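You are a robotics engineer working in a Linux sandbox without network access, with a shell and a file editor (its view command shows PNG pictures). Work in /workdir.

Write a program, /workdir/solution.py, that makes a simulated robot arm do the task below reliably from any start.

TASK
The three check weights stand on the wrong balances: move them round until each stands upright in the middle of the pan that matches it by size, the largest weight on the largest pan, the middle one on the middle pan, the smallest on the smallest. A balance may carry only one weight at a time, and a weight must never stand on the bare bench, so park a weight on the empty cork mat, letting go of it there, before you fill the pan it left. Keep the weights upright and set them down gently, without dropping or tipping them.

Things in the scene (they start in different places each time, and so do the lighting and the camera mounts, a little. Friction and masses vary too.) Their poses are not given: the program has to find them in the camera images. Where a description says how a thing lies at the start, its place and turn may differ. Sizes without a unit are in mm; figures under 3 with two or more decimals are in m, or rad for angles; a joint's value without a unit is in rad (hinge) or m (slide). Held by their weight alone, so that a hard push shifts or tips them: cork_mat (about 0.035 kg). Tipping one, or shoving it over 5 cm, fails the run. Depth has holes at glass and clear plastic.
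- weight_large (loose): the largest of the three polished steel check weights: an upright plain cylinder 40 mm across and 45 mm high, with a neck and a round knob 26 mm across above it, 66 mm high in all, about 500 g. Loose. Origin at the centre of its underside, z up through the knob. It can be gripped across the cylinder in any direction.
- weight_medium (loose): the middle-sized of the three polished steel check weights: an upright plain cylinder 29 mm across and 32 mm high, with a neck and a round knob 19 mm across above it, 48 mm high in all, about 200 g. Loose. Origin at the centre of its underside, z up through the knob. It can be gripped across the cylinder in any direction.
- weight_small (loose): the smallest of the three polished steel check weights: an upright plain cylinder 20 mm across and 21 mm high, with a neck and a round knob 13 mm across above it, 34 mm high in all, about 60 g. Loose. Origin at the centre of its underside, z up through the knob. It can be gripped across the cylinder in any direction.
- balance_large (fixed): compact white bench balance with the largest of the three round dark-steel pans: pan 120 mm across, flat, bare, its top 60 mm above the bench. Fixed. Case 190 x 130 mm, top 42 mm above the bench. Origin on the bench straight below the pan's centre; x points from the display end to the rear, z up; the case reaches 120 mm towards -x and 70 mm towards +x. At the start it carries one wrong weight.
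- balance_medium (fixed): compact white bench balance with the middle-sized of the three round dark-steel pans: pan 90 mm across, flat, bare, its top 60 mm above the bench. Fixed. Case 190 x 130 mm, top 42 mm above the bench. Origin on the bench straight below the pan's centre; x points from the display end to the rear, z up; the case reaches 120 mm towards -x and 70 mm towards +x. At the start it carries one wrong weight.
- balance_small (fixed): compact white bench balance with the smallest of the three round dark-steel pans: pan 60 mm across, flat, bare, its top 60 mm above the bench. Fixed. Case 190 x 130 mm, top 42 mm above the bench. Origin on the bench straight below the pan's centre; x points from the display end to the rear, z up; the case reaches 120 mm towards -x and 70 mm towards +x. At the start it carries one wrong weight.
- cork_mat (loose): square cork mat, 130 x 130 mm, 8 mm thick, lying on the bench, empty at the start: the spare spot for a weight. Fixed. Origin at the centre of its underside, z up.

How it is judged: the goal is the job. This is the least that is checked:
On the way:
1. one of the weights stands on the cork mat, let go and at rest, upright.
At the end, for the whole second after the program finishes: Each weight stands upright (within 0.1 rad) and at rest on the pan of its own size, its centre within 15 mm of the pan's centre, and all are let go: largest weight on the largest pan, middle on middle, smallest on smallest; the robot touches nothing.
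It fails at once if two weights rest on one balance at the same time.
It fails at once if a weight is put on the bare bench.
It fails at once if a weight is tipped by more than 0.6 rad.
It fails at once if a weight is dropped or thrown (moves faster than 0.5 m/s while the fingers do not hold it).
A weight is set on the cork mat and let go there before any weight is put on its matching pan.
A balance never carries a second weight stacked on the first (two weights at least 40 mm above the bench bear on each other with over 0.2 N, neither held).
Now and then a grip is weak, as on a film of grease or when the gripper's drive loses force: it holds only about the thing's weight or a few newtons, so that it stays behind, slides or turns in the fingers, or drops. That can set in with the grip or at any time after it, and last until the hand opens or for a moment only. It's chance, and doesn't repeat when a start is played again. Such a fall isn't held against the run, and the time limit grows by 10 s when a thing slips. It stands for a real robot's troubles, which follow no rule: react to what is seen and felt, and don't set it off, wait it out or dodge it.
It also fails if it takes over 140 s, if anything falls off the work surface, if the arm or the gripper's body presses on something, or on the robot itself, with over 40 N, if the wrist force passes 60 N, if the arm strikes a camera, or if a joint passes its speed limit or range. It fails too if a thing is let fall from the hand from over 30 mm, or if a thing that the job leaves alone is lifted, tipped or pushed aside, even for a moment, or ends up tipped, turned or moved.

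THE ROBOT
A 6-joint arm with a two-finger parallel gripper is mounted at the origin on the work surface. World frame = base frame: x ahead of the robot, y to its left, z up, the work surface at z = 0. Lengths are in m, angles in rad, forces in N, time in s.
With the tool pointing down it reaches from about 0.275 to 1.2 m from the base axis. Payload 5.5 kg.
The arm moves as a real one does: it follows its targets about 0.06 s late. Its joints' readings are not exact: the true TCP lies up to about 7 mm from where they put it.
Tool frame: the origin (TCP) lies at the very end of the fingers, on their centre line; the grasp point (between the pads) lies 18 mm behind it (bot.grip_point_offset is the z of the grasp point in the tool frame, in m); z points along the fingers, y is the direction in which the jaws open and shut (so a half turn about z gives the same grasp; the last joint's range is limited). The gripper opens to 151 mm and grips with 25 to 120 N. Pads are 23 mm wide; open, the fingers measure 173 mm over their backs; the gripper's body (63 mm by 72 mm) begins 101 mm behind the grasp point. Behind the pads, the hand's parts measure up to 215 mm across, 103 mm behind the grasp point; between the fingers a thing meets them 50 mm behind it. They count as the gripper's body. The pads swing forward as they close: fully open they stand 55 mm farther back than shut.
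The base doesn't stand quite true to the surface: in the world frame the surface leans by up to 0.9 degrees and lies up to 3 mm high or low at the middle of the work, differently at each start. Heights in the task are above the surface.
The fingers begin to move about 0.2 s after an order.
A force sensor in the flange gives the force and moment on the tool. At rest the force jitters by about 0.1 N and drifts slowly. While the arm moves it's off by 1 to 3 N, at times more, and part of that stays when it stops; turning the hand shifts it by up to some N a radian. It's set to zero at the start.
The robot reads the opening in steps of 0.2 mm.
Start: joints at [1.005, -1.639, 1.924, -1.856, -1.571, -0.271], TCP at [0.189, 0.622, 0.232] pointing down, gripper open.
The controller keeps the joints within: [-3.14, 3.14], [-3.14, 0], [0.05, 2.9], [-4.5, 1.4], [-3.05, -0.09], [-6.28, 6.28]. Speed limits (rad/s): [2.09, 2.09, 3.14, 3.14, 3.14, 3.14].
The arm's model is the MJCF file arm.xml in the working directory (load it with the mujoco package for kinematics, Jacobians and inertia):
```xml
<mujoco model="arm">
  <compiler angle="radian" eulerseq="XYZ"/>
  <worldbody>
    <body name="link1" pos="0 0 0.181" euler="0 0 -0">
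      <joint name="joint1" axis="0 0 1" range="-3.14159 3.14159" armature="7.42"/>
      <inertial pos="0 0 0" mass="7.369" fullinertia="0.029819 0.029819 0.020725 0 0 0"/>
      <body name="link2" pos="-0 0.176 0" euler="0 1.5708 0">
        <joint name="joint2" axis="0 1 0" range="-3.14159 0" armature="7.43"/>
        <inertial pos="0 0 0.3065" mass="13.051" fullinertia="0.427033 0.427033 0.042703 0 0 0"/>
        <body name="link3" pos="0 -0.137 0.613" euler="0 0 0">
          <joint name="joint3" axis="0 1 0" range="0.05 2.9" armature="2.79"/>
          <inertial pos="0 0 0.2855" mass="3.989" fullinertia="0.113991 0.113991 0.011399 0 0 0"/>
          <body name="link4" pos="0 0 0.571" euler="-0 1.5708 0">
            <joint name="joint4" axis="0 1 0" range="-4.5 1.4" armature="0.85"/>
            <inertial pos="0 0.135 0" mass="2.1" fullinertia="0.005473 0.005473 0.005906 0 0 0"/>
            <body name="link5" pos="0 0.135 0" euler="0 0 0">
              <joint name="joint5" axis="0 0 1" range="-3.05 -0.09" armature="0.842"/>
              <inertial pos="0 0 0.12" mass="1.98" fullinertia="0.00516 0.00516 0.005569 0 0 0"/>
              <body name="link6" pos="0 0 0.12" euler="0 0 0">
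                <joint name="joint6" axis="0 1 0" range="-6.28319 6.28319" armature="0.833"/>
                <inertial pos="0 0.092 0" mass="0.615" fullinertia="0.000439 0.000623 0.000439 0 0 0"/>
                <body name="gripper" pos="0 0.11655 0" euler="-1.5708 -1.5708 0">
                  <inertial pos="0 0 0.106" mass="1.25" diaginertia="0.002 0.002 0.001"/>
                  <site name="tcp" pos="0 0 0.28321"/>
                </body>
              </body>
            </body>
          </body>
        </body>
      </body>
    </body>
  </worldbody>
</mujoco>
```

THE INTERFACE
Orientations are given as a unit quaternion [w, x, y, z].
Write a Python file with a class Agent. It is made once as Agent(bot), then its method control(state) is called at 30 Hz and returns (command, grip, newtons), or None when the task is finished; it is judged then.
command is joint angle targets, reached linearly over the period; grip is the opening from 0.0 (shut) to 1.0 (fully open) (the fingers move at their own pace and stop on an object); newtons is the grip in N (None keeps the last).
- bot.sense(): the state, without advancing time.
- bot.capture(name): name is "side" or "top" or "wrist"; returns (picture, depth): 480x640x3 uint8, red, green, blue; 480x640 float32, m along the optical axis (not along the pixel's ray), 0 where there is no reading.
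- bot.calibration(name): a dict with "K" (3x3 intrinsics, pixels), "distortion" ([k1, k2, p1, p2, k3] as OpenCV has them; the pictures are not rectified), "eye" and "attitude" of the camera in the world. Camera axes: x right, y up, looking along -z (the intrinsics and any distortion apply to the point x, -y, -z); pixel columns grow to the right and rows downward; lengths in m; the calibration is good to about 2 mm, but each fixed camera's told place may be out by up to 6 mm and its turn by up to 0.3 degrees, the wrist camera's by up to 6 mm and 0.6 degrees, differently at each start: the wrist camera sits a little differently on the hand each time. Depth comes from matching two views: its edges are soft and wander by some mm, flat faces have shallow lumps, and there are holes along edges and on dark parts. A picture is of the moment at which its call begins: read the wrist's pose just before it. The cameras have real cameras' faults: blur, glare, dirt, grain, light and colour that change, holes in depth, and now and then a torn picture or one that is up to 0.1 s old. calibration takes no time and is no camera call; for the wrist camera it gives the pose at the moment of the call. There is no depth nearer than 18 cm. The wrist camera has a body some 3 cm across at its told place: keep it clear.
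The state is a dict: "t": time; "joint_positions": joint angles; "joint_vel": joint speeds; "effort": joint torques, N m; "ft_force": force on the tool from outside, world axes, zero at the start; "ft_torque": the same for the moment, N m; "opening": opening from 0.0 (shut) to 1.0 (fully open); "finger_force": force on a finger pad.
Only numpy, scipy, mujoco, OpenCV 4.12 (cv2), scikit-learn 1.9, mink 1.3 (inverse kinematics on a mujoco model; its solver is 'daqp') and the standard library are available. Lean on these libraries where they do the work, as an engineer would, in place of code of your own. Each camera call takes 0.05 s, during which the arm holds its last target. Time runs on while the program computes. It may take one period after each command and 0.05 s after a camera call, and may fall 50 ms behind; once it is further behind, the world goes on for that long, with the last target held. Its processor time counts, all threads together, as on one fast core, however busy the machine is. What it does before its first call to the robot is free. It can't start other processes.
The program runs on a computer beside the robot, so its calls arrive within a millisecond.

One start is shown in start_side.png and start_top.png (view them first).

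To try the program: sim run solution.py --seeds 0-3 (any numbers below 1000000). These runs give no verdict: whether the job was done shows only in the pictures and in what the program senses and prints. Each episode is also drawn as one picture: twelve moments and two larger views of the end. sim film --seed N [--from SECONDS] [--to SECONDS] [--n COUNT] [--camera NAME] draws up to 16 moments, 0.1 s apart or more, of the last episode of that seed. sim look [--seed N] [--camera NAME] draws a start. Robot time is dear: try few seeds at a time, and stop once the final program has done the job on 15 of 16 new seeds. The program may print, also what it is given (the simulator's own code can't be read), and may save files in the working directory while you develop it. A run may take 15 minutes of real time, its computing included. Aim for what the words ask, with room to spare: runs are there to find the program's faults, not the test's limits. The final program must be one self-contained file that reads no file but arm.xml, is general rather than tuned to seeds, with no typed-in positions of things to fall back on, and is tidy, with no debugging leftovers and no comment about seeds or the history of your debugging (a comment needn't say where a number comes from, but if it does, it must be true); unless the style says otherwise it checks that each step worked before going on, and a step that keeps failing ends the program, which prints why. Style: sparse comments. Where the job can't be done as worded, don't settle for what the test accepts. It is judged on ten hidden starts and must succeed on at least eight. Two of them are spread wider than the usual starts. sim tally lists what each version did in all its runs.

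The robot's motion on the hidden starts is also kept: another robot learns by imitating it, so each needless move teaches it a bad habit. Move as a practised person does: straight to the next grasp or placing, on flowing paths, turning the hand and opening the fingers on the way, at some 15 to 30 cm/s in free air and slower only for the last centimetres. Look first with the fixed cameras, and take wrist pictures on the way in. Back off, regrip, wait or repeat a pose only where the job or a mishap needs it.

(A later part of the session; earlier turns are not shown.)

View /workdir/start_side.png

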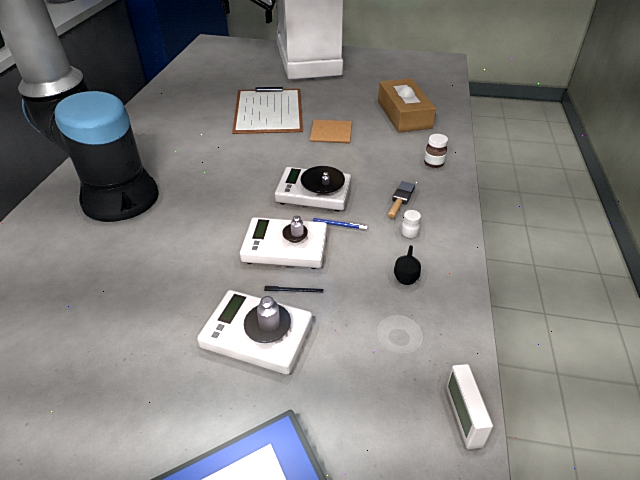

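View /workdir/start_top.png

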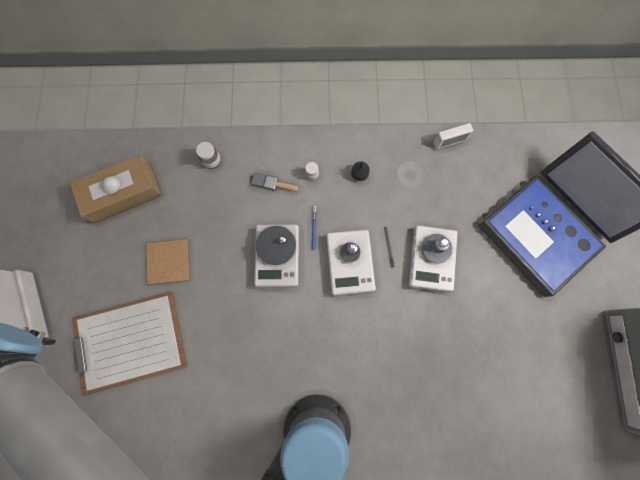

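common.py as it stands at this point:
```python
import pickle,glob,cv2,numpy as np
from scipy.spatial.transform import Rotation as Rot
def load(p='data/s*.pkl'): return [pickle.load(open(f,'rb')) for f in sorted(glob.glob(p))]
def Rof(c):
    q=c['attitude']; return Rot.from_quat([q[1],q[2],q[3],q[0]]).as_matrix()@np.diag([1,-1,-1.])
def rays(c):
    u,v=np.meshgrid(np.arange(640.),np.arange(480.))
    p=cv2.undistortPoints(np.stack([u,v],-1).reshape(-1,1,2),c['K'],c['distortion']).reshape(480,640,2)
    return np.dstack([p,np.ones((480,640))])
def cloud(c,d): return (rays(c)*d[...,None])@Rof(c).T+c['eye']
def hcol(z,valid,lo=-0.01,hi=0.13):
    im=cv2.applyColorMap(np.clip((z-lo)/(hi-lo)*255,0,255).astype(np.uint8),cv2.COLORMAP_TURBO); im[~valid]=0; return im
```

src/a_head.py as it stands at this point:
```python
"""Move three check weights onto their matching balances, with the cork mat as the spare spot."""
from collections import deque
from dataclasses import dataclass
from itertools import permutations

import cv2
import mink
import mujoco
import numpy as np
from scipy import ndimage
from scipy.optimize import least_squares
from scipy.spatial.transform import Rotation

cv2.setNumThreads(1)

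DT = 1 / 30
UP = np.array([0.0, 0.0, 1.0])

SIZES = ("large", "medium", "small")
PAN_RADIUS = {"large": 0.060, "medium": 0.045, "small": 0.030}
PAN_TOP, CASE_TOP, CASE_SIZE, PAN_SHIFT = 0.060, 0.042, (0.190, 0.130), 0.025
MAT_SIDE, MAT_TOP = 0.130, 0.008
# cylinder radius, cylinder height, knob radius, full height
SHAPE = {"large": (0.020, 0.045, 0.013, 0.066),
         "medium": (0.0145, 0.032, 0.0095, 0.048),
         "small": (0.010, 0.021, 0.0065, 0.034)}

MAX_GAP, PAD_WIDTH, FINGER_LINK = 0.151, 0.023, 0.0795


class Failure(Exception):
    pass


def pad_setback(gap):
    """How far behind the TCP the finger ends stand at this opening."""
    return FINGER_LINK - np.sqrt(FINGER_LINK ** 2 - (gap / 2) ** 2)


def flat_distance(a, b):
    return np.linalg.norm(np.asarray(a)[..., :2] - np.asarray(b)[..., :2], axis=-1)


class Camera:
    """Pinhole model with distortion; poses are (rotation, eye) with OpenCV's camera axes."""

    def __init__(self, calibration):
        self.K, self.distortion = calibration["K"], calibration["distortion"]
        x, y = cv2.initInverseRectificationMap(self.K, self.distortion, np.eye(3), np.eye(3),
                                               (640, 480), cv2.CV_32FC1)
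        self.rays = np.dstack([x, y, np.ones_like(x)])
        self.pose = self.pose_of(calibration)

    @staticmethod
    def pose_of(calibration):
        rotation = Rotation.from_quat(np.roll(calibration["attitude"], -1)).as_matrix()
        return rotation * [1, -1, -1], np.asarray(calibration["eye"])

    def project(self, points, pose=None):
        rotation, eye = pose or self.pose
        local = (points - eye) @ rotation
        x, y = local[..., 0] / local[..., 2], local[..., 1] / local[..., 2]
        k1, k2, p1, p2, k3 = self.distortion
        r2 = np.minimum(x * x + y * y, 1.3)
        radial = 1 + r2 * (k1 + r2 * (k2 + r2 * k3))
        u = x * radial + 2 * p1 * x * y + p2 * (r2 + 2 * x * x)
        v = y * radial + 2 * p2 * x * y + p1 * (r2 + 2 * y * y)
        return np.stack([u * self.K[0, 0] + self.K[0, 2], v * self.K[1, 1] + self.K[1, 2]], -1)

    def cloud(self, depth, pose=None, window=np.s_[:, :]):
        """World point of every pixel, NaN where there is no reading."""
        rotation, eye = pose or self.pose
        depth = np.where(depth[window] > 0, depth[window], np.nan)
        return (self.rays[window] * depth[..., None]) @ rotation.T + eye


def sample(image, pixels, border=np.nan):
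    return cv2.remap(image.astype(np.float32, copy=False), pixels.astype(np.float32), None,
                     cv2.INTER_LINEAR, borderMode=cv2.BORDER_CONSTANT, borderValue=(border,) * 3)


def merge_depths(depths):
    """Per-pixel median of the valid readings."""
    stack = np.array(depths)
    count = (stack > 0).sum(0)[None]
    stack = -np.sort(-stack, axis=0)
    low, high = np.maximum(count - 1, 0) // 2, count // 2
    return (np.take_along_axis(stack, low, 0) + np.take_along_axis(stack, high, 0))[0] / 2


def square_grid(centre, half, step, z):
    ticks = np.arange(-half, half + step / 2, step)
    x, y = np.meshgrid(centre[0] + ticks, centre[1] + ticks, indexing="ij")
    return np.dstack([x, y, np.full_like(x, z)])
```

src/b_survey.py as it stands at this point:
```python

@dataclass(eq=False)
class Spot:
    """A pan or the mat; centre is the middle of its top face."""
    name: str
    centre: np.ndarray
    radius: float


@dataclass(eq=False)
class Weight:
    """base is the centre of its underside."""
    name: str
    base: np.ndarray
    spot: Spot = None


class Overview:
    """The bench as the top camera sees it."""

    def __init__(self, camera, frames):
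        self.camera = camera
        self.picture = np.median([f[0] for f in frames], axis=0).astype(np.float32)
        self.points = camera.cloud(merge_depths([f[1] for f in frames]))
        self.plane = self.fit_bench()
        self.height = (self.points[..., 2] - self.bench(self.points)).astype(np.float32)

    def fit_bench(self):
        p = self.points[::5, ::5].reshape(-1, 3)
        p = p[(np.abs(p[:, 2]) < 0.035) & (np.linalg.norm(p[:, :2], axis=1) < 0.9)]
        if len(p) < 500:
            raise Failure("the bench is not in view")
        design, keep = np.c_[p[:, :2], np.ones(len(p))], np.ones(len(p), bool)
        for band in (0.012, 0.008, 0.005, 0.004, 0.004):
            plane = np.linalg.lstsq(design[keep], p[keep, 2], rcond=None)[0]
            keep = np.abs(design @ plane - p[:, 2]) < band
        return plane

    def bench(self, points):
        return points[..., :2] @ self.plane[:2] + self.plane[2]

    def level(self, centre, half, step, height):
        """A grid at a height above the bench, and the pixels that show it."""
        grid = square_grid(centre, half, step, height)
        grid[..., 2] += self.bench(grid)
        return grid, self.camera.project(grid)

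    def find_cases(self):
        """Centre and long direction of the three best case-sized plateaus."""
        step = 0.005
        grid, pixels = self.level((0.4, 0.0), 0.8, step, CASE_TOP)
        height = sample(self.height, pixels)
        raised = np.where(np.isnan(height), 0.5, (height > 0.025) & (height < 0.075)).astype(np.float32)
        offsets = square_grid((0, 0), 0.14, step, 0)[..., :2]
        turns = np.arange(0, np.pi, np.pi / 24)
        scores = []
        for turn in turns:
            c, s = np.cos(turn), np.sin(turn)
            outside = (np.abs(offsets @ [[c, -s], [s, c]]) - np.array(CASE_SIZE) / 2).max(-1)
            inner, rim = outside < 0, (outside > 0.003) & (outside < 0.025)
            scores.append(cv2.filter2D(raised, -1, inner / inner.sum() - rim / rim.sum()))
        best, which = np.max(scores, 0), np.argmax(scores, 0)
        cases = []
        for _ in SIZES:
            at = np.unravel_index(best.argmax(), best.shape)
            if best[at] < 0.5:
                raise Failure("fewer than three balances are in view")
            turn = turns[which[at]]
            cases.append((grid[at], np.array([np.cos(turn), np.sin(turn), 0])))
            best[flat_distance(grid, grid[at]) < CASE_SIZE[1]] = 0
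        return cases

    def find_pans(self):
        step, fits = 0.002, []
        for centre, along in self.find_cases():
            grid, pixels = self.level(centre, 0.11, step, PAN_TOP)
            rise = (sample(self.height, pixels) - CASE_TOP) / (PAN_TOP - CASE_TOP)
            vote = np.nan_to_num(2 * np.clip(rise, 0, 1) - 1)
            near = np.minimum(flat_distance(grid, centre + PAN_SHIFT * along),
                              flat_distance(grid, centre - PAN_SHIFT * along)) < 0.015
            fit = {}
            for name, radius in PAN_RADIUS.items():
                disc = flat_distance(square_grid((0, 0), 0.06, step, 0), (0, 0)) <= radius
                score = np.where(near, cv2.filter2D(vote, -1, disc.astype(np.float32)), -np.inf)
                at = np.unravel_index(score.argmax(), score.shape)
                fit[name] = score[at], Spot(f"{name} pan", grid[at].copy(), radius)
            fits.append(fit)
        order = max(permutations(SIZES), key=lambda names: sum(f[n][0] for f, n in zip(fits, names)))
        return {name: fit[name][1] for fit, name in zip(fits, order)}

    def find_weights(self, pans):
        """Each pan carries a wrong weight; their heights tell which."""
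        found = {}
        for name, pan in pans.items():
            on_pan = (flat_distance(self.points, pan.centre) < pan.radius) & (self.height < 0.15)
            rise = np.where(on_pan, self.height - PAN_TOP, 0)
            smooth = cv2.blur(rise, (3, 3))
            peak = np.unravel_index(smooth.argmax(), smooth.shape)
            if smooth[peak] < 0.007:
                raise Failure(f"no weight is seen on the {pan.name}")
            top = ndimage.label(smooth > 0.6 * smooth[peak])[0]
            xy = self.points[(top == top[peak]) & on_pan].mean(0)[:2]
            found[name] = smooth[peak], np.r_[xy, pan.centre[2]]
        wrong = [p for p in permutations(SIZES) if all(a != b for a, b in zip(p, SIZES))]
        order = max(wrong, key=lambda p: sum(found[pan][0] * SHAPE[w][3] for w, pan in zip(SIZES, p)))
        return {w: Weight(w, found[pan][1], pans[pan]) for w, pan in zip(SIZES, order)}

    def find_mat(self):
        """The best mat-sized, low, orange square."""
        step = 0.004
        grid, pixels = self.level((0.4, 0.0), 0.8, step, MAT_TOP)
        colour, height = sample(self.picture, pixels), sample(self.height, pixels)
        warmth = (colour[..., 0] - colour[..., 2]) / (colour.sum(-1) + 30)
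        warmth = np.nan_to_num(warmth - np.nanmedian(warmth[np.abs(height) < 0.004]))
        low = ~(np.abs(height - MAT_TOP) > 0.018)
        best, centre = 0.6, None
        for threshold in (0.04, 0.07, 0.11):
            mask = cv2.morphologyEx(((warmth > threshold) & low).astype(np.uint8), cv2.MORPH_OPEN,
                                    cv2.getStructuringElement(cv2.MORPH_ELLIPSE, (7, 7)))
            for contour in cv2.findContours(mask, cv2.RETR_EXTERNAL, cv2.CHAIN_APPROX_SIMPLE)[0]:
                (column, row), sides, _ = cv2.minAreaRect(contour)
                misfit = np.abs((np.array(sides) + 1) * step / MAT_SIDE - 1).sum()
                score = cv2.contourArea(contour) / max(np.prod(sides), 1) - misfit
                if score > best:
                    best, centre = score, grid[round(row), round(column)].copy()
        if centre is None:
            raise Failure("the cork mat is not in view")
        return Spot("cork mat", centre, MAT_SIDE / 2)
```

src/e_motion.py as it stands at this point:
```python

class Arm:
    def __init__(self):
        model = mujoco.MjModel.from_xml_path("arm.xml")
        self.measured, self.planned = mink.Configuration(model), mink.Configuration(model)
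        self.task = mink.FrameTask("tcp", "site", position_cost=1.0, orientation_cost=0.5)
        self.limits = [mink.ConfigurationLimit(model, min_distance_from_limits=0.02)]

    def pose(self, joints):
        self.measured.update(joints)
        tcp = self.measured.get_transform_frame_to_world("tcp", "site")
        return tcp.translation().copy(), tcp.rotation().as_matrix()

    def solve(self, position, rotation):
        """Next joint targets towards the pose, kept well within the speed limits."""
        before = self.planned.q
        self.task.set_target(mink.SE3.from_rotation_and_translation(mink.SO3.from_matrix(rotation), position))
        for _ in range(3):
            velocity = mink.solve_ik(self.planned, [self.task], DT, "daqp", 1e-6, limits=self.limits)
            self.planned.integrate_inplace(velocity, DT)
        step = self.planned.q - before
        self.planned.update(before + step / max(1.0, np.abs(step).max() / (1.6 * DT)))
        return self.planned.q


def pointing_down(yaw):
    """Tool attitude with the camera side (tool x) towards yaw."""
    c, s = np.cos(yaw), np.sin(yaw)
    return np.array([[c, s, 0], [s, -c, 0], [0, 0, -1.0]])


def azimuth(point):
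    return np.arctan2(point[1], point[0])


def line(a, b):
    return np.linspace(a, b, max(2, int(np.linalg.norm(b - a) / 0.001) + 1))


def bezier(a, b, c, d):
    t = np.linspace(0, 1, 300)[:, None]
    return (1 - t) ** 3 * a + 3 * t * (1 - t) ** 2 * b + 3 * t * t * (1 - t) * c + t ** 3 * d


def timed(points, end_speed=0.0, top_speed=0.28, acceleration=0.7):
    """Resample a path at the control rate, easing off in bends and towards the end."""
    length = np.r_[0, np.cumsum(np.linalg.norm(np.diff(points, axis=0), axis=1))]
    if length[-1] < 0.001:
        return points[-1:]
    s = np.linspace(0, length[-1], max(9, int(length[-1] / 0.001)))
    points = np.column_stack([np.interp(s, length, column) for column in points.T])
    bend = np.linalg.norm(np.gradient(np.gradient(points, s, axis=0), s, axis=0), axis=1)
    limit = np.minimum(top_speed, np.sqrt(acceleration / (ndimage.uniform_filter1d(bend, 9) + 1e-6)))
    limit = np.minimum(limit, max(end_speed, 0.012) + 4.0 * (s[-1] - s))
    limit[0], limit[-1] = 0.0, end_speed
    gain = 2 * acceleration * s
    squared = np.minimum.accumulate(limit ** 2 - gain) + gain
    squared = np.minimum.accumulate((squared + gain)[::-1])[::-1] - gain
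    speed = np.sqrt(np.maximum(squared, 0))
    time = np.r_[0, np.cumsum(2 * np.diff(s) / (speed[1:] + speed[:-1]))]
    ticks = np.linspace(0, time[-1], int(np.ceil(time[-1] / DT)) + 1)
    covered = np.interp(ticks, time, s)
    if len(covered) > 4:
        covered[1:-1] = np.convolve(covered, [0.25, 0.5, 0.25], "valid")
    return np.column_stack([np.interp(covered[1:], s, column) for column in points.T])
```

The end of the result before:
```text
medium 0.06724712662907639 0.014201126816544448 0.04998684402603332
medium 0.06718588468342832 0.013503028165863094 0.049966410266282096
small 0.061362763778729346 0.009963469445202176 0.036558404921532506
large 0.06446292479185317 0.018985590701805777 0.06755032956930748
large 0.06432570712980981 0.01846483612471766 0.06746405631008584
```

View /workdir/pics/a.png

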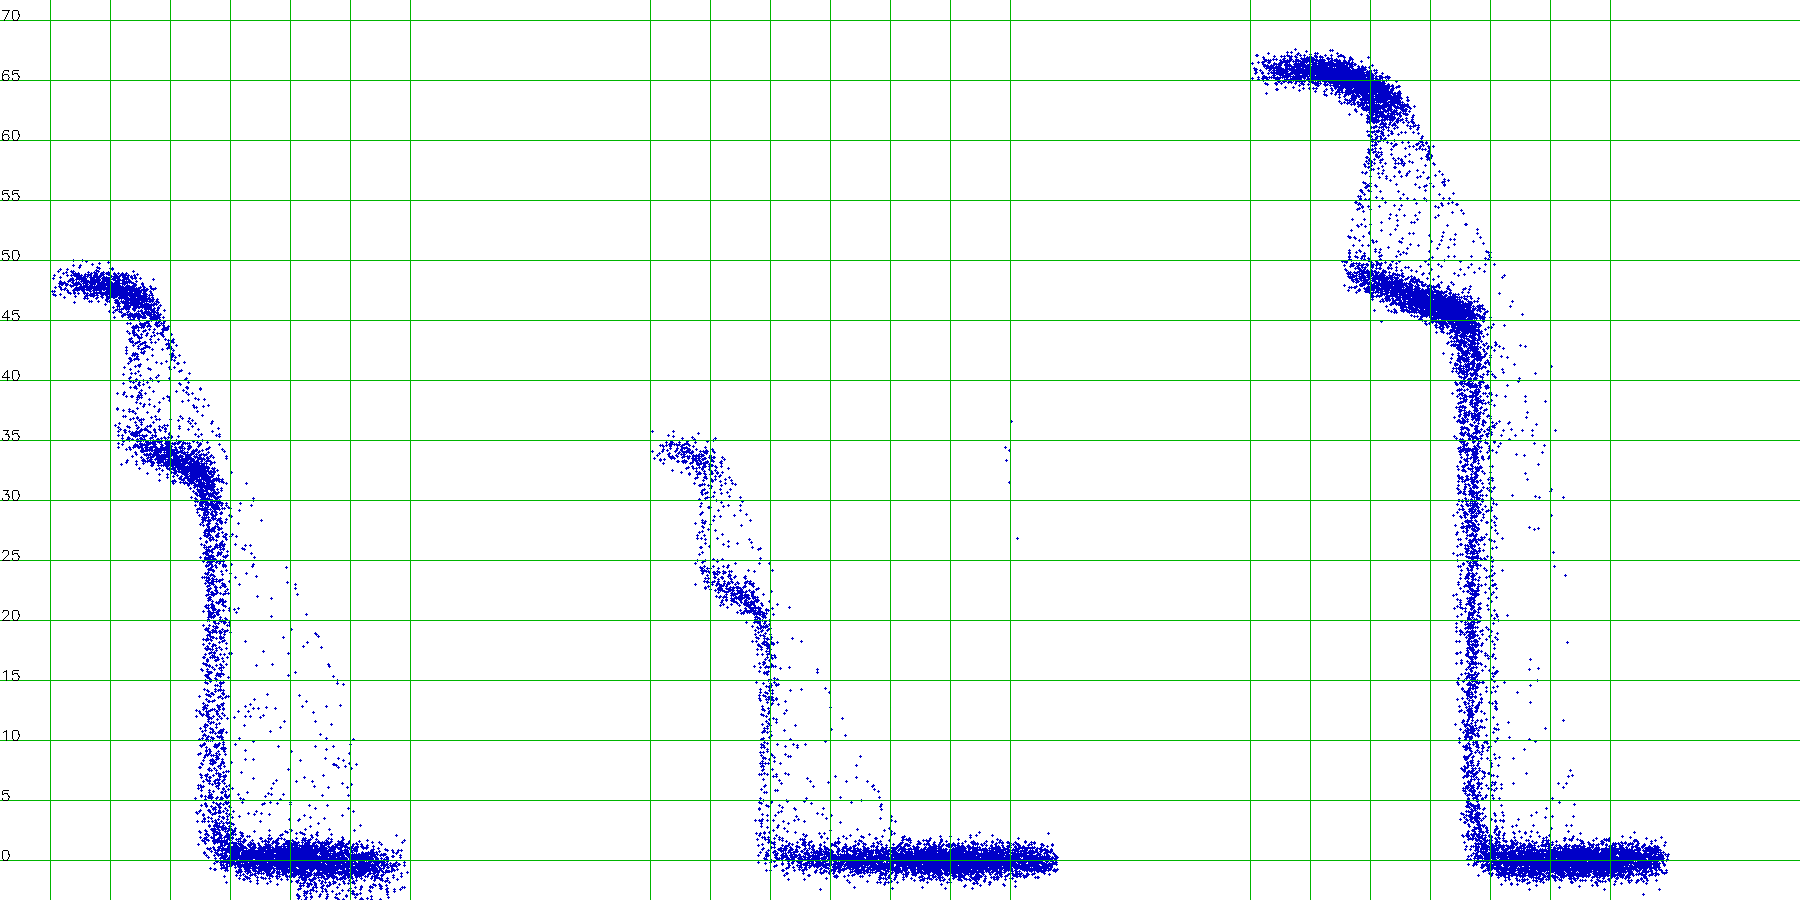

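```bash
cd /workdir; cat > src/a_head.py <<'E'
"""Move three check weights onto their matching balances, with the cork mat as the spare spot.

The top camera gives the layout, the wrist camera refines each grasp on the way in and watches
the weight in the hand, and the force sensor ends each set-down.
"""
from collections import Counter, deque
from dataclasses import dataclass, replace
from itertools import permutations, product

import cv2
import mink
import mujoco
import numpy as np
from scipy import ndimage
from scipy.optimize import least_squares
from scipy.spatial.transform import Rotation

cv2.setNumThreads(1)

DT = 1 / 30
UP = np.array([0.0, 0.0, 1.0])

SIZES = ("large", "medium", "small")
PAN_RADIUS = {"large": 0.060, "medium": 0.045, "small": 0.030}
PAN_TOP, CASE_TOP, CASE_SIZE, PAN_SHIFT = 0.060, 0.042, (0.190, 0.130), 0.025
MAT_SIDE, MAT_TOP = 0.130, 0.008
# cylinder radius, cylinder height, knob radius, full height
SHAPE = {"large": (0.020, 0.045, 0.013, 0.066),
         "medium": (0.0145, 0.032, 0.0095, 0.048),
         "small": (0.010, 0.021, 0.0065, 0.034)}
GRIP_FORCE = {"large": 55.0, "medium": 40.0, "small": 30.0}

MAX_GAP, PAD_WIDTH, FINGER_LINK = 0.151, 0.023, 0.0795
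SPARE_GAP = 0.028
TIP_CLEARANCE = 0.007
CENTRED = 0.008
CREEP_SPEED = 0.012
CONTACT_FORCE = 4.0
MAX_TRIES = 6


class Failure(Exception):
    """The job cannot go on."""


class Lost(Exception):
    """The weight is not where it was thought to be."""


def pad_setback(gap):
    """How far behind the TCP the finger ends stand at this opening."""
    return FINGER_LINK - np.sqrt(FINGER_LINK ** 2 - (gap / 2) ** 2)


def flat_distance(a, b):
    return np.linalg.norm(np.asarray(a)[..., :2] - np.asarray(b)[..., :2], axis=-1)


def unit(vector):
    return vector / np.linalg.norm(vector)


def angle_between(a, b):
    return np.arccos(np.clip(a @ b, -1, 1))


def turned(axis, angle):
    return Rotation.from_rotvec(np.asarray(axis) * angle).as_matrix()


def azimuth(point):
    return np.arctan2(point[1], point[0])


def square_grid(centre, half, step, z):
    ticks = np.arange(-half, half + step / 2, step)
    x, y = np.meshgrid(centre[0] + ticks, centre[1] + ticks, indexing="ij")
    return np.dstack([x, y, np.full_like(x, z)])


@dataclass(eq=False)
class Spot:
    """A pan or the mat; centre is the middle of its top face."""
    name: str
    centre: np.ndarray
    radius: float
    measured: bool = False


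@dataclass(eq=False)
class Weight:
    """base is the centre of its underside, axis points through the knob."""
    name: str
    base: np.ndarray
    axis: np.ndarray
    spot: Spot = None

    @property
    def radius(self):
        return SHAPE[self.name][0]

    @property
    def length(self):
        return SHAPE[self.name][3]

    @property
    def middle(self):
        return self.base + self.axis * self.length / 2

    @property
    def upright(self):
        return angle_between(self.axis, UP) < 0.2

    @property
    def bottom(self):
        return self.base[2] - self.radius * np.hypot(*self.axis[:2])

    @property
    def top(self):
        return self.bottom + max(self.length * self.axis[2], 2 * self.radius)

    def moved(self, position, rotation):
        return replace(self, base=position + rotation @ self.base, axis=rotation @ self.axis)

    def seen_from(self, position, rotation):
        return self.moved(-rotation.T @ position, rotation.T)


class Camera:
    """Pinhole model with distortion; poses are (eye, rotation) with OpenCV's camera axes."""

    def __init__(self, calibration):
        self.K, self.distortion = calibration["K"], calibration["distortion"]
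        x, y = cv2.initInverseRectificationMap(self.K, self.distortion, np.eye(3), np.eye(3),
                                               (640, 480), cv2.CV_32FC1)
        self.rays = np.dstack([x, y, np.ones_like(x)])
        self.locate(calibration)

    def locate(self, calibration, correction=0.0):
        self.eye = calibration["eye"] + correction
        self.rotation = Rotation.from_quat(np.roll(calibration["attitude"], -1)).as_matrix() * [1, -1, -1]

    def project(self, points):
        local = (points - self.eye) @ self.rotation
        x, y = local[..., 0] / local[..., 2], local[..., 1] / local[..., 2]
        k1, k2, p1, p2, k3 = self.distortion
        r2 = np.minimum(x * x + y * y, 1.3)
        radial = 1 + r2 * (k1 + r2 * (k2 + r2 * k3))
        u = x * radial + 2 * p1 * x * y + p2 * (r2 + 2 * x * x)
        v = y * radial + 2 * p2 * x * y + p1 * (r2 + 2 * y * y)
        return np.stack([u * self.K[0, 0] + self.K[0, 2], v * self.K[1, 1] + self.K[1, 2]], -1)

    def cloud(self, depth):
        """World point of every pixel, NaN where there is no reading."""
        local = self.rays * np.where(depth > 0, depth, np.nan)[..., None]
        return cv2.transform(local, np.c_[self.rotation, self.eye])


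def sample(image, pixels, border=np.nan):
    return cv2.remap(image.astype(np.float32, copy=False), pixels.astype(np.float32), None,
                     cv2.INTER_LINEAR, borderMode=cv2.BORDER_CONSTANT, borderValue=(border,) * 3)


def merge_depths(depths):
    """Per-pixel median of the valid readings."""
    stack = np.array(depths)
    count = (stack > 0).sum(0)[None]
    stack = -np.sort(-stack, axis=0)
    low, high = np.maximum(count - 1, 0) // 2, count // 2
    return (np.take_along_axis(stack, low, 0) + np.take_along_axis(stack, high, 0))[0] / 2


def best_disc(grid, votes, radius, allowed):
    """Score and centre of the disc that gathers the most votes."""
    step = grid[1, 0, 0] - grid[0, 0, 0]
    disc = flat_distance(square_grid((0, 0), np.ceil(radius / step) * step, step, 0), (0, 0)) <= radius
    score = np.where(allowed, cv2.filter2D(votes.astype(np.float32), -1, disc.astype(np.float32)), -np.inf)
    return score.max(), grid[score > score.max() - 2].mean(0)

E
python - <<'E'
s=open('/workdir/src/b_survey.py').read()
s='\n'+s[s.index('class Overview'):]
a=s.index("            fit = {}\n"); b=s.index("    def find_weights")
s=s[:a]+'''            fits.append({name: best_disc(grid, vote, radius, near) for name, radius in PAN_RADIUS.items()})
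        order = max(permutations(SIZES), key=lambda names: sum(f[n][0] for f, n in zip(fits, names)))
        return {name: Spot(f"{name} pan", fit[name][1], PAN_RADIUS[name]) for fit, name in zip(fits, order)}

'''+s[b:]
s=s.replace("Weight(w, found[pan][1], pans[pan])","Weight(w, found[pan][1], UP, pans[pan])")
s+='''
class Terrain:
    """Height map of all that stays put; offset leads from the top camera's frame to the arm's."""
    STEP, HALF = 0.005, 1.3

    def __init__(self, view, pans):
        self.bench, self.offset = view.bench, np.zeros(3)
        raised = (view.height > 0.012) & ~ndimage.maximum_filter(view.height > 0.25, 9)
        points, height = view.points[raised], view.height[raised]
        for pan in pans:
            around = flat_distance(points, pan.centre) < pan.radius + 0.02
            height[around] = np.minimum(height[around], PAN_TOP)
        self.heights = np.zeros((round(2 * self.HALF / self.STEP) + 1,) * 2, np.float32)
        np.maximum.at(self.heights, self.cells(points), height)
        self.heights = ndimage.grey_closing(self.heights, 5)
        self.widened = {}

    def cells(self, points):
        index = np.round((points[..., :2] - self.offset[:2] + self.HALF) / self.STEP).astype(int)
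        return tuple(np.moveaxis(np.clip(index, 0, len(self.heights) - 1), -1, 0))

    def top(self, points, reach=0.0):
        """z of the highest thing within reach of each point."""
        size = 2 * round(reach / self.STEP) + 1
        if size not in self.widened:
            disc = cv2.getStructuringElement(cv2.MORPH_ELLIPSE, (size, size))
            self.widened[size] = cv2.dilate(self.heights, disc)
        return self.widened[size][self.cells(points)] + self.bench(points) + self.offset[2]

    def find_stray(self, cloud, others):
        """Middle of the largest lump that is neither terrain nor one of the other weights."""
        points = cloud[~ndimage.maximum_filter(cloud[..., 2] > 0.16, 7) & np.isfinite(cloud[..., 2])]
        points = points[(points[:, 2] > -0.03) & (flat_distance(points, (0, 0)) > 0.2)]
        points = points[points[:, 2] > self.top(points, 0.005) + 0.010]
        for other in others:
            points = points[flat_distance(points, other.middle) > other.radius + 0.012]
        filled = np.zeros(self.heights.shape, bool)
        filled[self.cells(points)] = True
        labels, count = ndimage.label(ndimage.binary_opening(filled, np.ones((3, 3))))
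        if count == 0:
            return None
        largest = np.bincount(labels.ravel())[1:].argmax() + 1
        return points[labels[self.cells(points)] == largest].mean(0)

'''
open('/workdir/src/b_survey.py','w').write(s)
E
cat > src/d_fit.py <<'E'

def surface_distance(points, name, base, axis):
    """Distance of each point from the weight's surface."""
    radius, shoulder, knob, length = SHAPE[name]
    head = length - shoulder
    outline = np.array([(0, 0), (radius, 0), (radius, shoulder), (0.6 * knob, shoulder + 0.2 * head),
                        (0.6 * knob, shoulder + 0.45 * head), (knob, shoulder + 0.7 * head),
                        (0.85 * knob, shoulder + 0.88 * head), (0.5 * knob, length), (0, length)])
    along = (points - base) @ axis
    across = np.linalg.norm(points - base - along[:, None] * axis, axis=1)
    offset, edge = np.c_[across, along][:, None] - outline[:-1], np.diff(outline, axis=0)
    share = np.clip((offset * edge).sum(-1) / (edge * edge).sum(-1), 0, 1)
    return np.linalg.norm(offset - share[..., None] * edge, axis=-1).min(1)


def fit_weight(points, name, eye, axes):
    """Pose of the weight that explains the points, trying each axis as a start; None if none does."""
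    if len(points) < 100:
        return None
    points = points[np.linspace(0, len(points) - 1, 200).astype(int)].astype(float)
    radius, _, _, length = SHAPE[name]
    centre = np.median(points, axis=0)
    centre += 0.5 * radius * unit(centre - eye)
    starts = [(centre - share * length * axis, axis) for axis in axes for share in (0.25, 0.4, 0.55, 0.7)]
    starts.sort(key=lambda start: np.minimum(surface_distance(points, name, *start), 0.005).mean())
    best, weight = 0.72, None
    for base, axis in starts[:6]:
        sideways = np.linalg.svd(axis[None])[2][1:]

        def pose(x):
            tilted = unit(axis + x[3:] @ sideways / length)
            return base + x[:3] - (tilted - axis) * length / 2, tilted

        fit = least_squares(lambda x: 1000 * surface_distance(points, name, *pose(x / 1000)), np.zeros(5),
                            loss="cauchy", x_scale=5.0, ftol=2e-3, max_nfev=20)
        explained = np.mean(fit.fun < 1.6)
        if explained > best:
            best, weight = explained, Weight(name, *pose(fit.x / 1000))
        if best > 0.84:
            break
    return weight


def floor_level(points, expected):
    """z of the highest flat face near the expected level."""
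    counts, edges = np.histogram(points[:, 2], np.arange(-0.012, 0.0121, 0.002) + expected)
    level = edges[np.flatnonzero(counts >= 0.4 * counts.max())[-1]]
    near = points[np.abs(points[:, 2] - level) < 0.004, 2]
    return np.median(near) if len(near) > 60 else None


def pan_centre(camera, cloud, guess, radius):
    grid = square_grid(guess, radius + 0.025, 0.001, guess[2])
    rise = sample(cloud[..., 2], camera.project(grid)) - guess[2]
    votes = 1.0 * (np.abs(rise) < 0.009) - 1.0 * (rise < -0.009)
    return best_disc(grid, votes, radius, flat_distance(grid, guess) < 0.02)[1]

E
python - <<'E'
s=open('/workdir/src/e_motion.py').read()
s=s[:s.index('def pointing_down')]+'''def pointing_down(yaw):
    """Tool attitude with the camera side (tool x) towards yaw."""
    return turned(UP, yaw) * [1, -1, -1]


def hand_outline(gap):
    """Points on the fingers, their links, the body, the wrist and the camera, in the tool frame."""
    half, back = gap / 2, pad_setback(gap)
    parts = [((-0.012, 0, 0.012), (half, half + 0.012), (back, back + 0.02)),
             ((-0.02, 0.02), (half, half + 0.025), (back + 0.045, back + 0.07, back + 0.095)),
             ((-0.036, 0, 0.036), (0, 0.03, 0.06), np.arange(0.12, 0.28, 0.03)),
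             ((-0.07, 0, 0.07), (0, 0.07), np.arange(0.28, 0.46, 0.04)),
             ((0.08, 0.115), (0, 0.02), (0.205, 0.24))]
    return np.array([(x, side * y, -z) for part in parts for x, y, z in product(*part) for side in (-1, 1)])


def upright_grasps(weight):
    """(TCP, attitude, cost) of the grasps from above."""
    tcp = weight.base + UP * (TIP_CLEARANCE - pad_setback(2 * weight.radius))
    return [(tcp, pointing_down(azimuth(tcp) + turn), abs(turn)) for turn in np.radians(range(-90, 91, 15))]


def lying_grasps(weight):
    """Grasps that lean towards the knob, so that a quarter turn stands the weight up."""
    jaw = unit(np.cross(UP, weight.axis))
    above = np.cross(weight.axis, jaw)
    grasps = []
    for degrees, side in ((45, 1), (45, -1), (30, -1), (15, -1), (60, 1)):
        sin, cos = np.sin(np.radians(degrees)), np.cos(np.radians(degrees))
        along = max(0.55 * SHAPE[weight.name][1] - 0.012 * sin, 0.004 + PAD_WIDTH / 2 * cos)
        over = max(-0.012 * cos, 0.004 + PAD_WIDTH / 2 * sin - weight.radius)
        z, y = -sin * weight.axis - cos * above, side * jaw
        tcp = weight.base + along * weight.axis + over * above + pad_setback(2 * weight.radius) * z
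        grasps.append((tcp, np.c_[np.cross(y, z), y, z], abs(degrees - 45) / 10))
    return grasps


def line(a, b):
    return np.linspace(a, b, max(2, int(np.linalg.norm(b - a) / 0.001) + 1))


def bezier(a, b, c, d, count):
    t = np.linspace(0, 1, count)[:, None]
    return (1 - t) ** 3 * a + 3 * t * (1 - t) ** 2 * b + 3 * t * t * (1 - t) * c + t ** 3 * d


class Path:
    """Rise, crossing and descent, sampled at the control rate; the hand turns during the crossing."""
    SPEED, ACCELERATION, TURN_SPEED = 0.28, 0.8, 0.9

    def __init__(self, rise, crossing, descent, attitude, goal_attitude, end_speed=0.0):
        self.attitude = attitude
        self.turn = Rotation.from_matrix(goal_attitude @ attitude.T).as_rotvec()
        share = np.linspace(0, 1, len(crossing))
        share = np.r_[np.zeros(len(rise)), share * share * (3 - 2 * share), np.ones(len(descent))]
        # the turn is a fourth coordinate, scaled so that the speed limit bounds it too
        self.scale = np.linalg.norm(self.turn) * self.SPEED / self.TURN_SPEED + 1e-9
        nodes = np.c_[np.vstack([rise, crossing, descent]), share * self.scale]
        length = np.r_[0, np.cumsum(np.linalg.norm(np.diff(nodes, axis=0), axis=1))]
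        s = np.linspace(0, max(length[-1], 1e-4), max(12, int(length[-1] / 0.001)))
        nodes = np.column_stack([np.interp(s, length, column) for column in nodes.T])
        covered = self.schedule(s, nodes, end_speed)
        self.nodes = np.column_stack([np.interp(covered, s, column) for column in nodes.T])
        steps = np.linalg.norm(np.diff(self.nodes[:, :3], axis=0), axis=1)
        self.left = np.r_[np.cumsum(steps[::-1])[::-1], 0]
        self.last = len(self.nodes) - 1

    def schedule(self, s, nodes, end_speed):
        """Distance covered at each tick, easing off in bends and over the last centimetres."""
        bend = np.linalg.norm(np.gradient(np.gradient(nodes[:, :3], s, axis=0), s, axis=0), axis=1)
        limit = np.minimum(self.SPEED, np.sqrt(self.ACCELERATION / (ndimage.uniform_filter1d(bend, 11) + 1e-6)))
        limit = np.minimum(limit, CREEP_SPEED + 5.0 * (s[-1] - s))
        limit[0], limit[-1] = 0.0, end_speed
        gain = 2 * self.ACCELERATION * s
        squared = np.minimum.accumulate(limit ** 2 - gain) + gain
        squared = np.minimum.accumulate((squared + gain)[::-1])[::-1] - gain
        speed = np.sqrt(np.maximum(squared, 0))
        time = np.r_[0, np.cumsum(2 * np.diff(s) / (speed[1:] + speed[:-1]))]
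        covered = np.interp(np.linspace(0, time[-1], int(time[-1] / DT) + 4), time, s)
        covered[1:-1] = np.convolve(covered, [0.25, 0.5, 0.25], "valid")
        return covered

    def at(self, tick):
        node = np.array([np.interp(tick, np.arange(self.last + 1), column) for column in self.nodes.T])
        return node[:3], turned(self.turn, node[3] / self.scale) @ self.attitude

'''
open('/workdir/src/e_motion.py','w').write(s)
E
cat > t_fit.py <<'E'
from common import *
import time,sys
exec(''.join(open(f'src/{f}.py').read() for f in 'a_head b_survey c_mount d_fit e_motion'.split()))
arm=Arm()
G={0:dict(medium=(.5328,-.1183,.0613),small=(.5519,-.3717,.0619),large=(.5539,.0989,.0608)),1:dict(medium=(.5538,.364,.065),small=(.538,-.1413,.059),large=(.5347,.125,.062)),2:dict(medium=(.592,.344,.0666),small=(.5928,-.1088,.0625),large=(.5615,-.3757,.0606))}
for k in range(3):
  fr=pickle.load(open(f'data/e{k}.pkl','rb'))[3:]
  cam=Camera(fr[0][2]);tool=arm.pose(fr[0][1]['joint_positions']);e=mount_error(cam,tool,.151,fr[0][3])
  for i,(_,st,c,im,dep) in enumerate(fr[1:25]):
    n=['medium','small','large'][i//8];g=np.array(G[k][n]);r=SHAPE[n][0]
    t=time.time()
    p,R=arm.pose(st['joint_positions']);cam.locate(c,-R@e);C=cam.cloud(dep);gap=st['opening']*.151
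    if i%8<5:
        P=C[flat_distance(C,g)<r+.025];L=(P-p)@R;P=P[~((L[:,2]<.003)&(abs(L[:,1])>gap/2-.005))]
        fl=floor_level(P,g[2]+.004)
        if fl is None: print('nofloor');continue
        P=P[P[:,2]>fl+.004];w=fit_weight(P,n,cam.eye,[UP])
        pc=pan_centre(cam,C,np.r_[g[:2],fl],PAN_RADIUS[dict(medium='small',large='medium',small='large')[n]]) if n!='small' else g
        print(k,n,len(P),w and (((w.base-g)*1000).round(1),w.axis[:2].round(2),np.mean(surface_distance(P,n,w.base,w.axis)<.0016).round(2)),round((fl-g[2])*1000,1),((pc-g)*1000).round(1),round(time.time()-t,3))
    else:
        L=((C-p)@R).reshape(-1,3);L=L[(abs(L[:,1])<gap/2-.002)&(abs(L[:,0])<.06)&(L[:,2]<.03)&(L[:,2]>-.075)]
        w=fit_weight(L,n,(cam.eye-p)@R,[-UP])
        print('   hand',len(L),w and ((w.base*1000).round(1),w.axis[:2].round(2),np.mean(surface_distance(L,n,w.base,w.axis)<.0016).round(2)),round((.007-pad_setback(2*r))*1000,1),round(time.time()-t,3))
E
OMP_NUM_THREADS=1 python t_fit.py
```

```text
0 medium 1599 (array([-1.4, -1.2,  0.4]), array([-0.01,  0.03]), np.float64(0.84)) 0.0 [-2. -7.  0.] 0.034
0 medium 1332 (array([-3.6, -1.4,  0.5]), array([0.04, 0.04]), np.float64(0.82)) -0.1 [-2.  -7.  -0.1] 0.055
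0 medium 1395 (array([-3.8, -0.6,  0.6]), array([0.02, 0.06]), np.float64(0.84)) -0.0 [-2. -7. -0.] 0.021
0 medium 1638 (array([-3.8, -0.5,  0.6]), array([0.04, 0.01]), np.float64(0.88)) 0.1 [-2.  -8.   0.1] 0.026
0 medium 1990 (array([-3.6, -0.8,  0.2]), array([0.05, 0.03]), np.float64(0.92)) -0.0 [-1. -8. -0.] 0.024
   hand 3349 (array([-1.9, -0.5,  5.9]), array([0.03, 0.01]), np.float64(0.8)) 5.7 0.057
   hand 2694 (array([-1.4, -0.3,  6. ]), array([0.02, 0.01]), np.float64(0.98)) 5.7 0.021
   hand 2730 (array([-2. ,  0.1,  6.1]), array([ 0.03, -0.01]), np.float64(0.97)) 5.7 0.016
0 small 1176 (array([-1. , -1.8,  0.3]), array([0.  , 0.06]), np.float64(0.88)) -0.2 [0. 0. 0.] 0.018
0 small 967 (array([-2.6, -0.7,  0. ]), array([0.07, 0.01]), np.float64(0.87)) -0.1 [0. 0. 0.] 0.019
0 small 834 (array([-2. , -0.5,  0. ]), array([0.04, 0.04]), np.float64(0.88)) -0.1 [0. 0. 0.] 0.018
0 small 797 (array([-2.4,  0.8,  0.5]), array([0.06, 0.01]), np.float64(0.84)) -0.1 [0. 0. 0.] 0.051
0 small 954 (array([-2.2, -0.5,  0.3]), array([0.04, 0.04]), np.float64(0.86)) -0.0 [0. 0. 0.] 0.019
   hand 871 (array([0.4, 0.9, 6.5]), array([-0.01, -0.02]), np.float64(0.98)) 6.4 0.016
   hand 1038 (array([0.5, 0.1, 6.5]), array([-0.01, -0.  ]), np.float64(0.98)) 6.4 0.015
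   hand 1015 (array([-0.2,  0. ,  6.4]), array([ 0.01, -0.  ]), np.float64(0.97)) 6.4 0.015
0 large 4746 (array([-3.7, -0.7,  0.2]), array([0.01, 0.01]), np.float64(0.93)) -0.3 [ 2.   1.  -0.3] 0.027
0 large 3703 (array([-4.4,  0. ,  0.4]), array([ 0.03, -0.  ]), np.float64(0.91)) -0.2 [ 2.   2.  -0.2] 0.024
0 large 3228 (array([-3.6, -1.1,  0.7]), array([0.02, 0.03]), np.float64(0.88)) -0.1 [ 2.   3.  -0.1] 0.024
0 large 3436 (array([-3.7, -1.4,  0.7]), array([0.03, 0.02]), np.float64(0.91)) -0.0 [ 2.  3. -0.] 0.023
0 large 4118 (array([-2.9, -1. ,  0.6]), array([0.01, 0.01]), np.float64(0.93)) -0.1 [ 3.   3.  -0.1] 0.025
   hand 6023 (array([-2.6,  0.3,  4.5]), array([ 0.02, -0.02]), np.float64(0.97)) 4.4 0.019
   hand 5991 (array([-2.7, -0.6,  4.4]), array([0.02, 0.02]), np.float64(0.98)) 4.4 0.021
   hand 6046 (array([-2.5, -0.2,  4.5]), array([ 0.02, -0.  ]), np.float64(0.97)) 4.4 0.019
1 medium 1307 (array([ 0.9, -3.2,  1.7]), array([-0.04,  0.06]), np.float64(0.86)) 1.2 [-7.  -4.   1.2] 0.023
1 medium 1337 (array([ 0.4, -2.6,  1. ]), array([-0.05,  0.02]), np.float64(0.82)) 0.4 [-7.  -4.   0.4] 0.05
1 medium 1476 (array([-0.6, -2.3,  0.5]), array([0.  , 0.02]), np.float64(0.84)) 0.3 [-7.  -4.   0.3] 0.023
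1 medium 1689 (array([ 0. , -1.6,  0.3]), array([-0.03,  0.02]), np.float64(0.89)) 0.0 [-7. -4.  0.] 0.025
1 medium 2025 (array([-0.6, -1.7,  0.1]), array([-0.01,  0.02]), np.float64(0.92)) -0.0 [-7. -3. -0.] 0.024
   hand 2878 (array([-1.4,  0.5,  6. ]), array([ 0.01, -0.  ]), np.float64(0.96)) 5.7 0.017
   hand 2869 (array([-1.3,  0.2,  6. ]), array([0.  , 0.01]), np.float64(0.96)) 5.7 0.019
   hand 2888 (array([-1. ,  0.6,  6.2]), array([0., 0.]), np.float64(0.96)) 5.7 0.018
1 small 1244 (array([ 0.6,  0.1, -1.4]), array([-0.04, -0.04]), np.float64(0.91)) -1.5 [0. 0. 0.] 0.019
1 small 896 (array([-0.6, -0.8, -0.6]), array([-0.01, -0.03]), np.float64(0.89)) -0.8 [0. 0. 0.] 0.02
1 small 742 (array([-0.3, -0.8, -0.4]), array([-0.  ,  0.02]), np.float64(0.9)) -0.2 [0. 0. 0.] 0.02
1 small 832 (array([-1.2, -0.9,  0.6]), array([ 0.02, -0.01]), np.float64(0.79)) 0.2 [0. 0. 0.] 0.054
1 small 1022 (array([-0.4, -1.3,  0.3]), array([-0.  ,  0.02]), np.float64(0.88)) 0.2 [0. 0. 0.] 0.023
   hand 1053 (array([-1. ,  1.1,  6.7]), array([ 0.03, -0.02]), np.float64(0.96)) 6.4 0.017
   hand 1008 (array([-1.3,  1. ,  6.6]), array([ 0.05, -0.04]), np.float64(0.95)) 6.4 0.018
   hand 1051 (array([-1.4,  0.6,  6.7]), array([ 0.04, -0.01]), np.float64(0.97)) 6.4 0.016
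1 large 3700 (array([-2.9, -0.3,  1.8]), array([ 0.01, -0.01]), np.float64(0.92)) 2.0 [-5. -4.  2.] 0.024
1 large 1316 (array([-1.7, -0.9,  1.5]), array([-0.03,  0.02]), np.float64(0.92)) 1.3 [-5.  -4.   1.3] 0.055
1 large 2157 (array([-2.1, -0.8,  1. ]), array([-0.01,  0.01]), np.float64(0.91)) 0.6 [-6.  -5.   0.6] 0.026
1 large 3497 (array([-1.5, -1.4,  0.4]), array([-0.  ,  0.01]), np.float64(0.92)) 0.2 [-5.5 -6.   0.2] 0.024
1 large 4248 (array([-2.2, -0.4,  0.2]), array([ 0.01, -0.  ]), np.float64(0.92)) 0.1 [-5.  -5.   0.1] 0.028
   hand 6231 (array([-2. ,  0.4,  4.8]), array([0.01, 0.  ]), np.float64(0.97)) 4.4 0.019
   hand 6286 (array([-1.9, -0.2,  4.7]), array([0.01, 0.01]), np.float64(0.96)) 4.4 0.019
   hand 6193 (array([-2. , -0.1,  4.7]), array([0.01, 0.01]), np.float64(0.97)) 4.4 0.021
2 medium 1089 (array([-0.2, -0.6, -0.5]), array([-0.05, -0.01]), np.float64(0.81)) -0.6 [-5.  -1.  -0.6] 0.056
2 medium 1388 (array([-1.1, -1.1, -0.2]), array([-0.01,  0.01]), np.float64(0.85)) -0.3 [-4.5 -1.5 -0.3] 0.041
2 medium 1451 (array([-1.2,  0.6,  0.1]), array([-0.01, -0.04]), np.float64(0.86)) -0.1 [-4.  -2.  -0.1] 0.021
2 medium 1642 (array([-2. , -1.3,  0.4]), array([0.02, 0.02]), np.float64(0.89)) 0.1 [-4.  -1.5  0.1] 0.023
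2 medium 2159 (array([-1.3, -0.4,  0.2]), array([ 0.01, -0.01]), np.float64(0.91)) -0.0 [-4. -1. -0.] 0.024
   hand 2966 (array([-1. , -0.1,  5.9]), array([0.01, 0.01]), np.float64(0.97)) 5.7 0.019
   hand 2978 (array([-1.1, -0.4,  5.8]), array([0.01, 0.01]), np.float64(0.96)) 5.7 0.017
   hand 2996 (array([-1.1, -0.7,  5.7]), array([0.01, 0.02]), np.float64(0.96)) 5.7 0.017
nofloor
2 small 802 (array([-0.2, -0.7, -0.5]), array([-0.06,  0.01]), np.float64(0.85)) -0.4 [0. 0. 0.] 0.02
2 small 858 (array([-2.1, -1.4,  0.4]), array([-0.01,  0.1 ]), np.float64(0.75)) -0.2 [0. 0. 0.] 0.054
2 small 752 (array([-2. ,  0. ,  0.2]), array([0.02, 0.01]), np.float64(0.82)) -0.0 [0. 0. 0.] 0.041
2 small 1012 (array([-1.6, -0.2,  0. ]), array([0.  , 0.02]), np.float64(0.87)) -0.0 [0. 0. 0.] 0.019
   hand 1058 (array([-2.1, -0.2,  6.4]), array([0.05, 0.01]), np.float64(0.98)) 6.4 0.016
   hand 1075 (array([-1.9, -0.6,  6.3]), array([0.03, 0.02]), np.float64(0.97)) 6.4 0.015
   hand 1059 (array([-2.4, -0.5,  6.5]), array([0.07, 0.01]), np.float64(0.96)) 6.4 0.018
2 large 4714 (array([-3.5,  3.8, -0.5]), array([ 0.01, -0.02]), np.float64(0.9)) -0.8 [ 1.   7.  -0.8] 0.025
2 large 3659 (array([-3.5,  2.1,  0.1]), array([0.01, 0.03]), np.float64(0.9)) -0.4 [ 0.   6.  -0.4] 0.026
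2 large 3070 (array([-3.3,  4.1,  0.1]), array([ 0.  , -0.01]), np.float64(0.88)) -0.2 [ 0.   5.  -0.2] 0.029
2 large 3542 (array([-4.4,  3.6,  0.4]), array([ 0.03, -0.01]), np.float64(0.92)) 0.2 [0.5 5.  0.2] 0.028
2 large 3939 (array([-3.9,  3.2,  0.4]), array([ 0.02, -0.  ]), np.float64(0.93)) -0.0 [ 0.  5. -0.] 0.025
   hand 5992 (array([-2.8, -0.4,  4.5]), array([0.02, 0.01]), np.float64(0.97)) 4.4 0.021
   hand 6023 (array([-3. , -0.3,  4.4]), array([0.03, 0.01]), np.float64(0.97)) 4.4 0.019
   hand 5835 (array([-2.4, -0.3,  4.5]), array([0.01, 0.01]), np.float64(0.97)) 4.4 0.018
```

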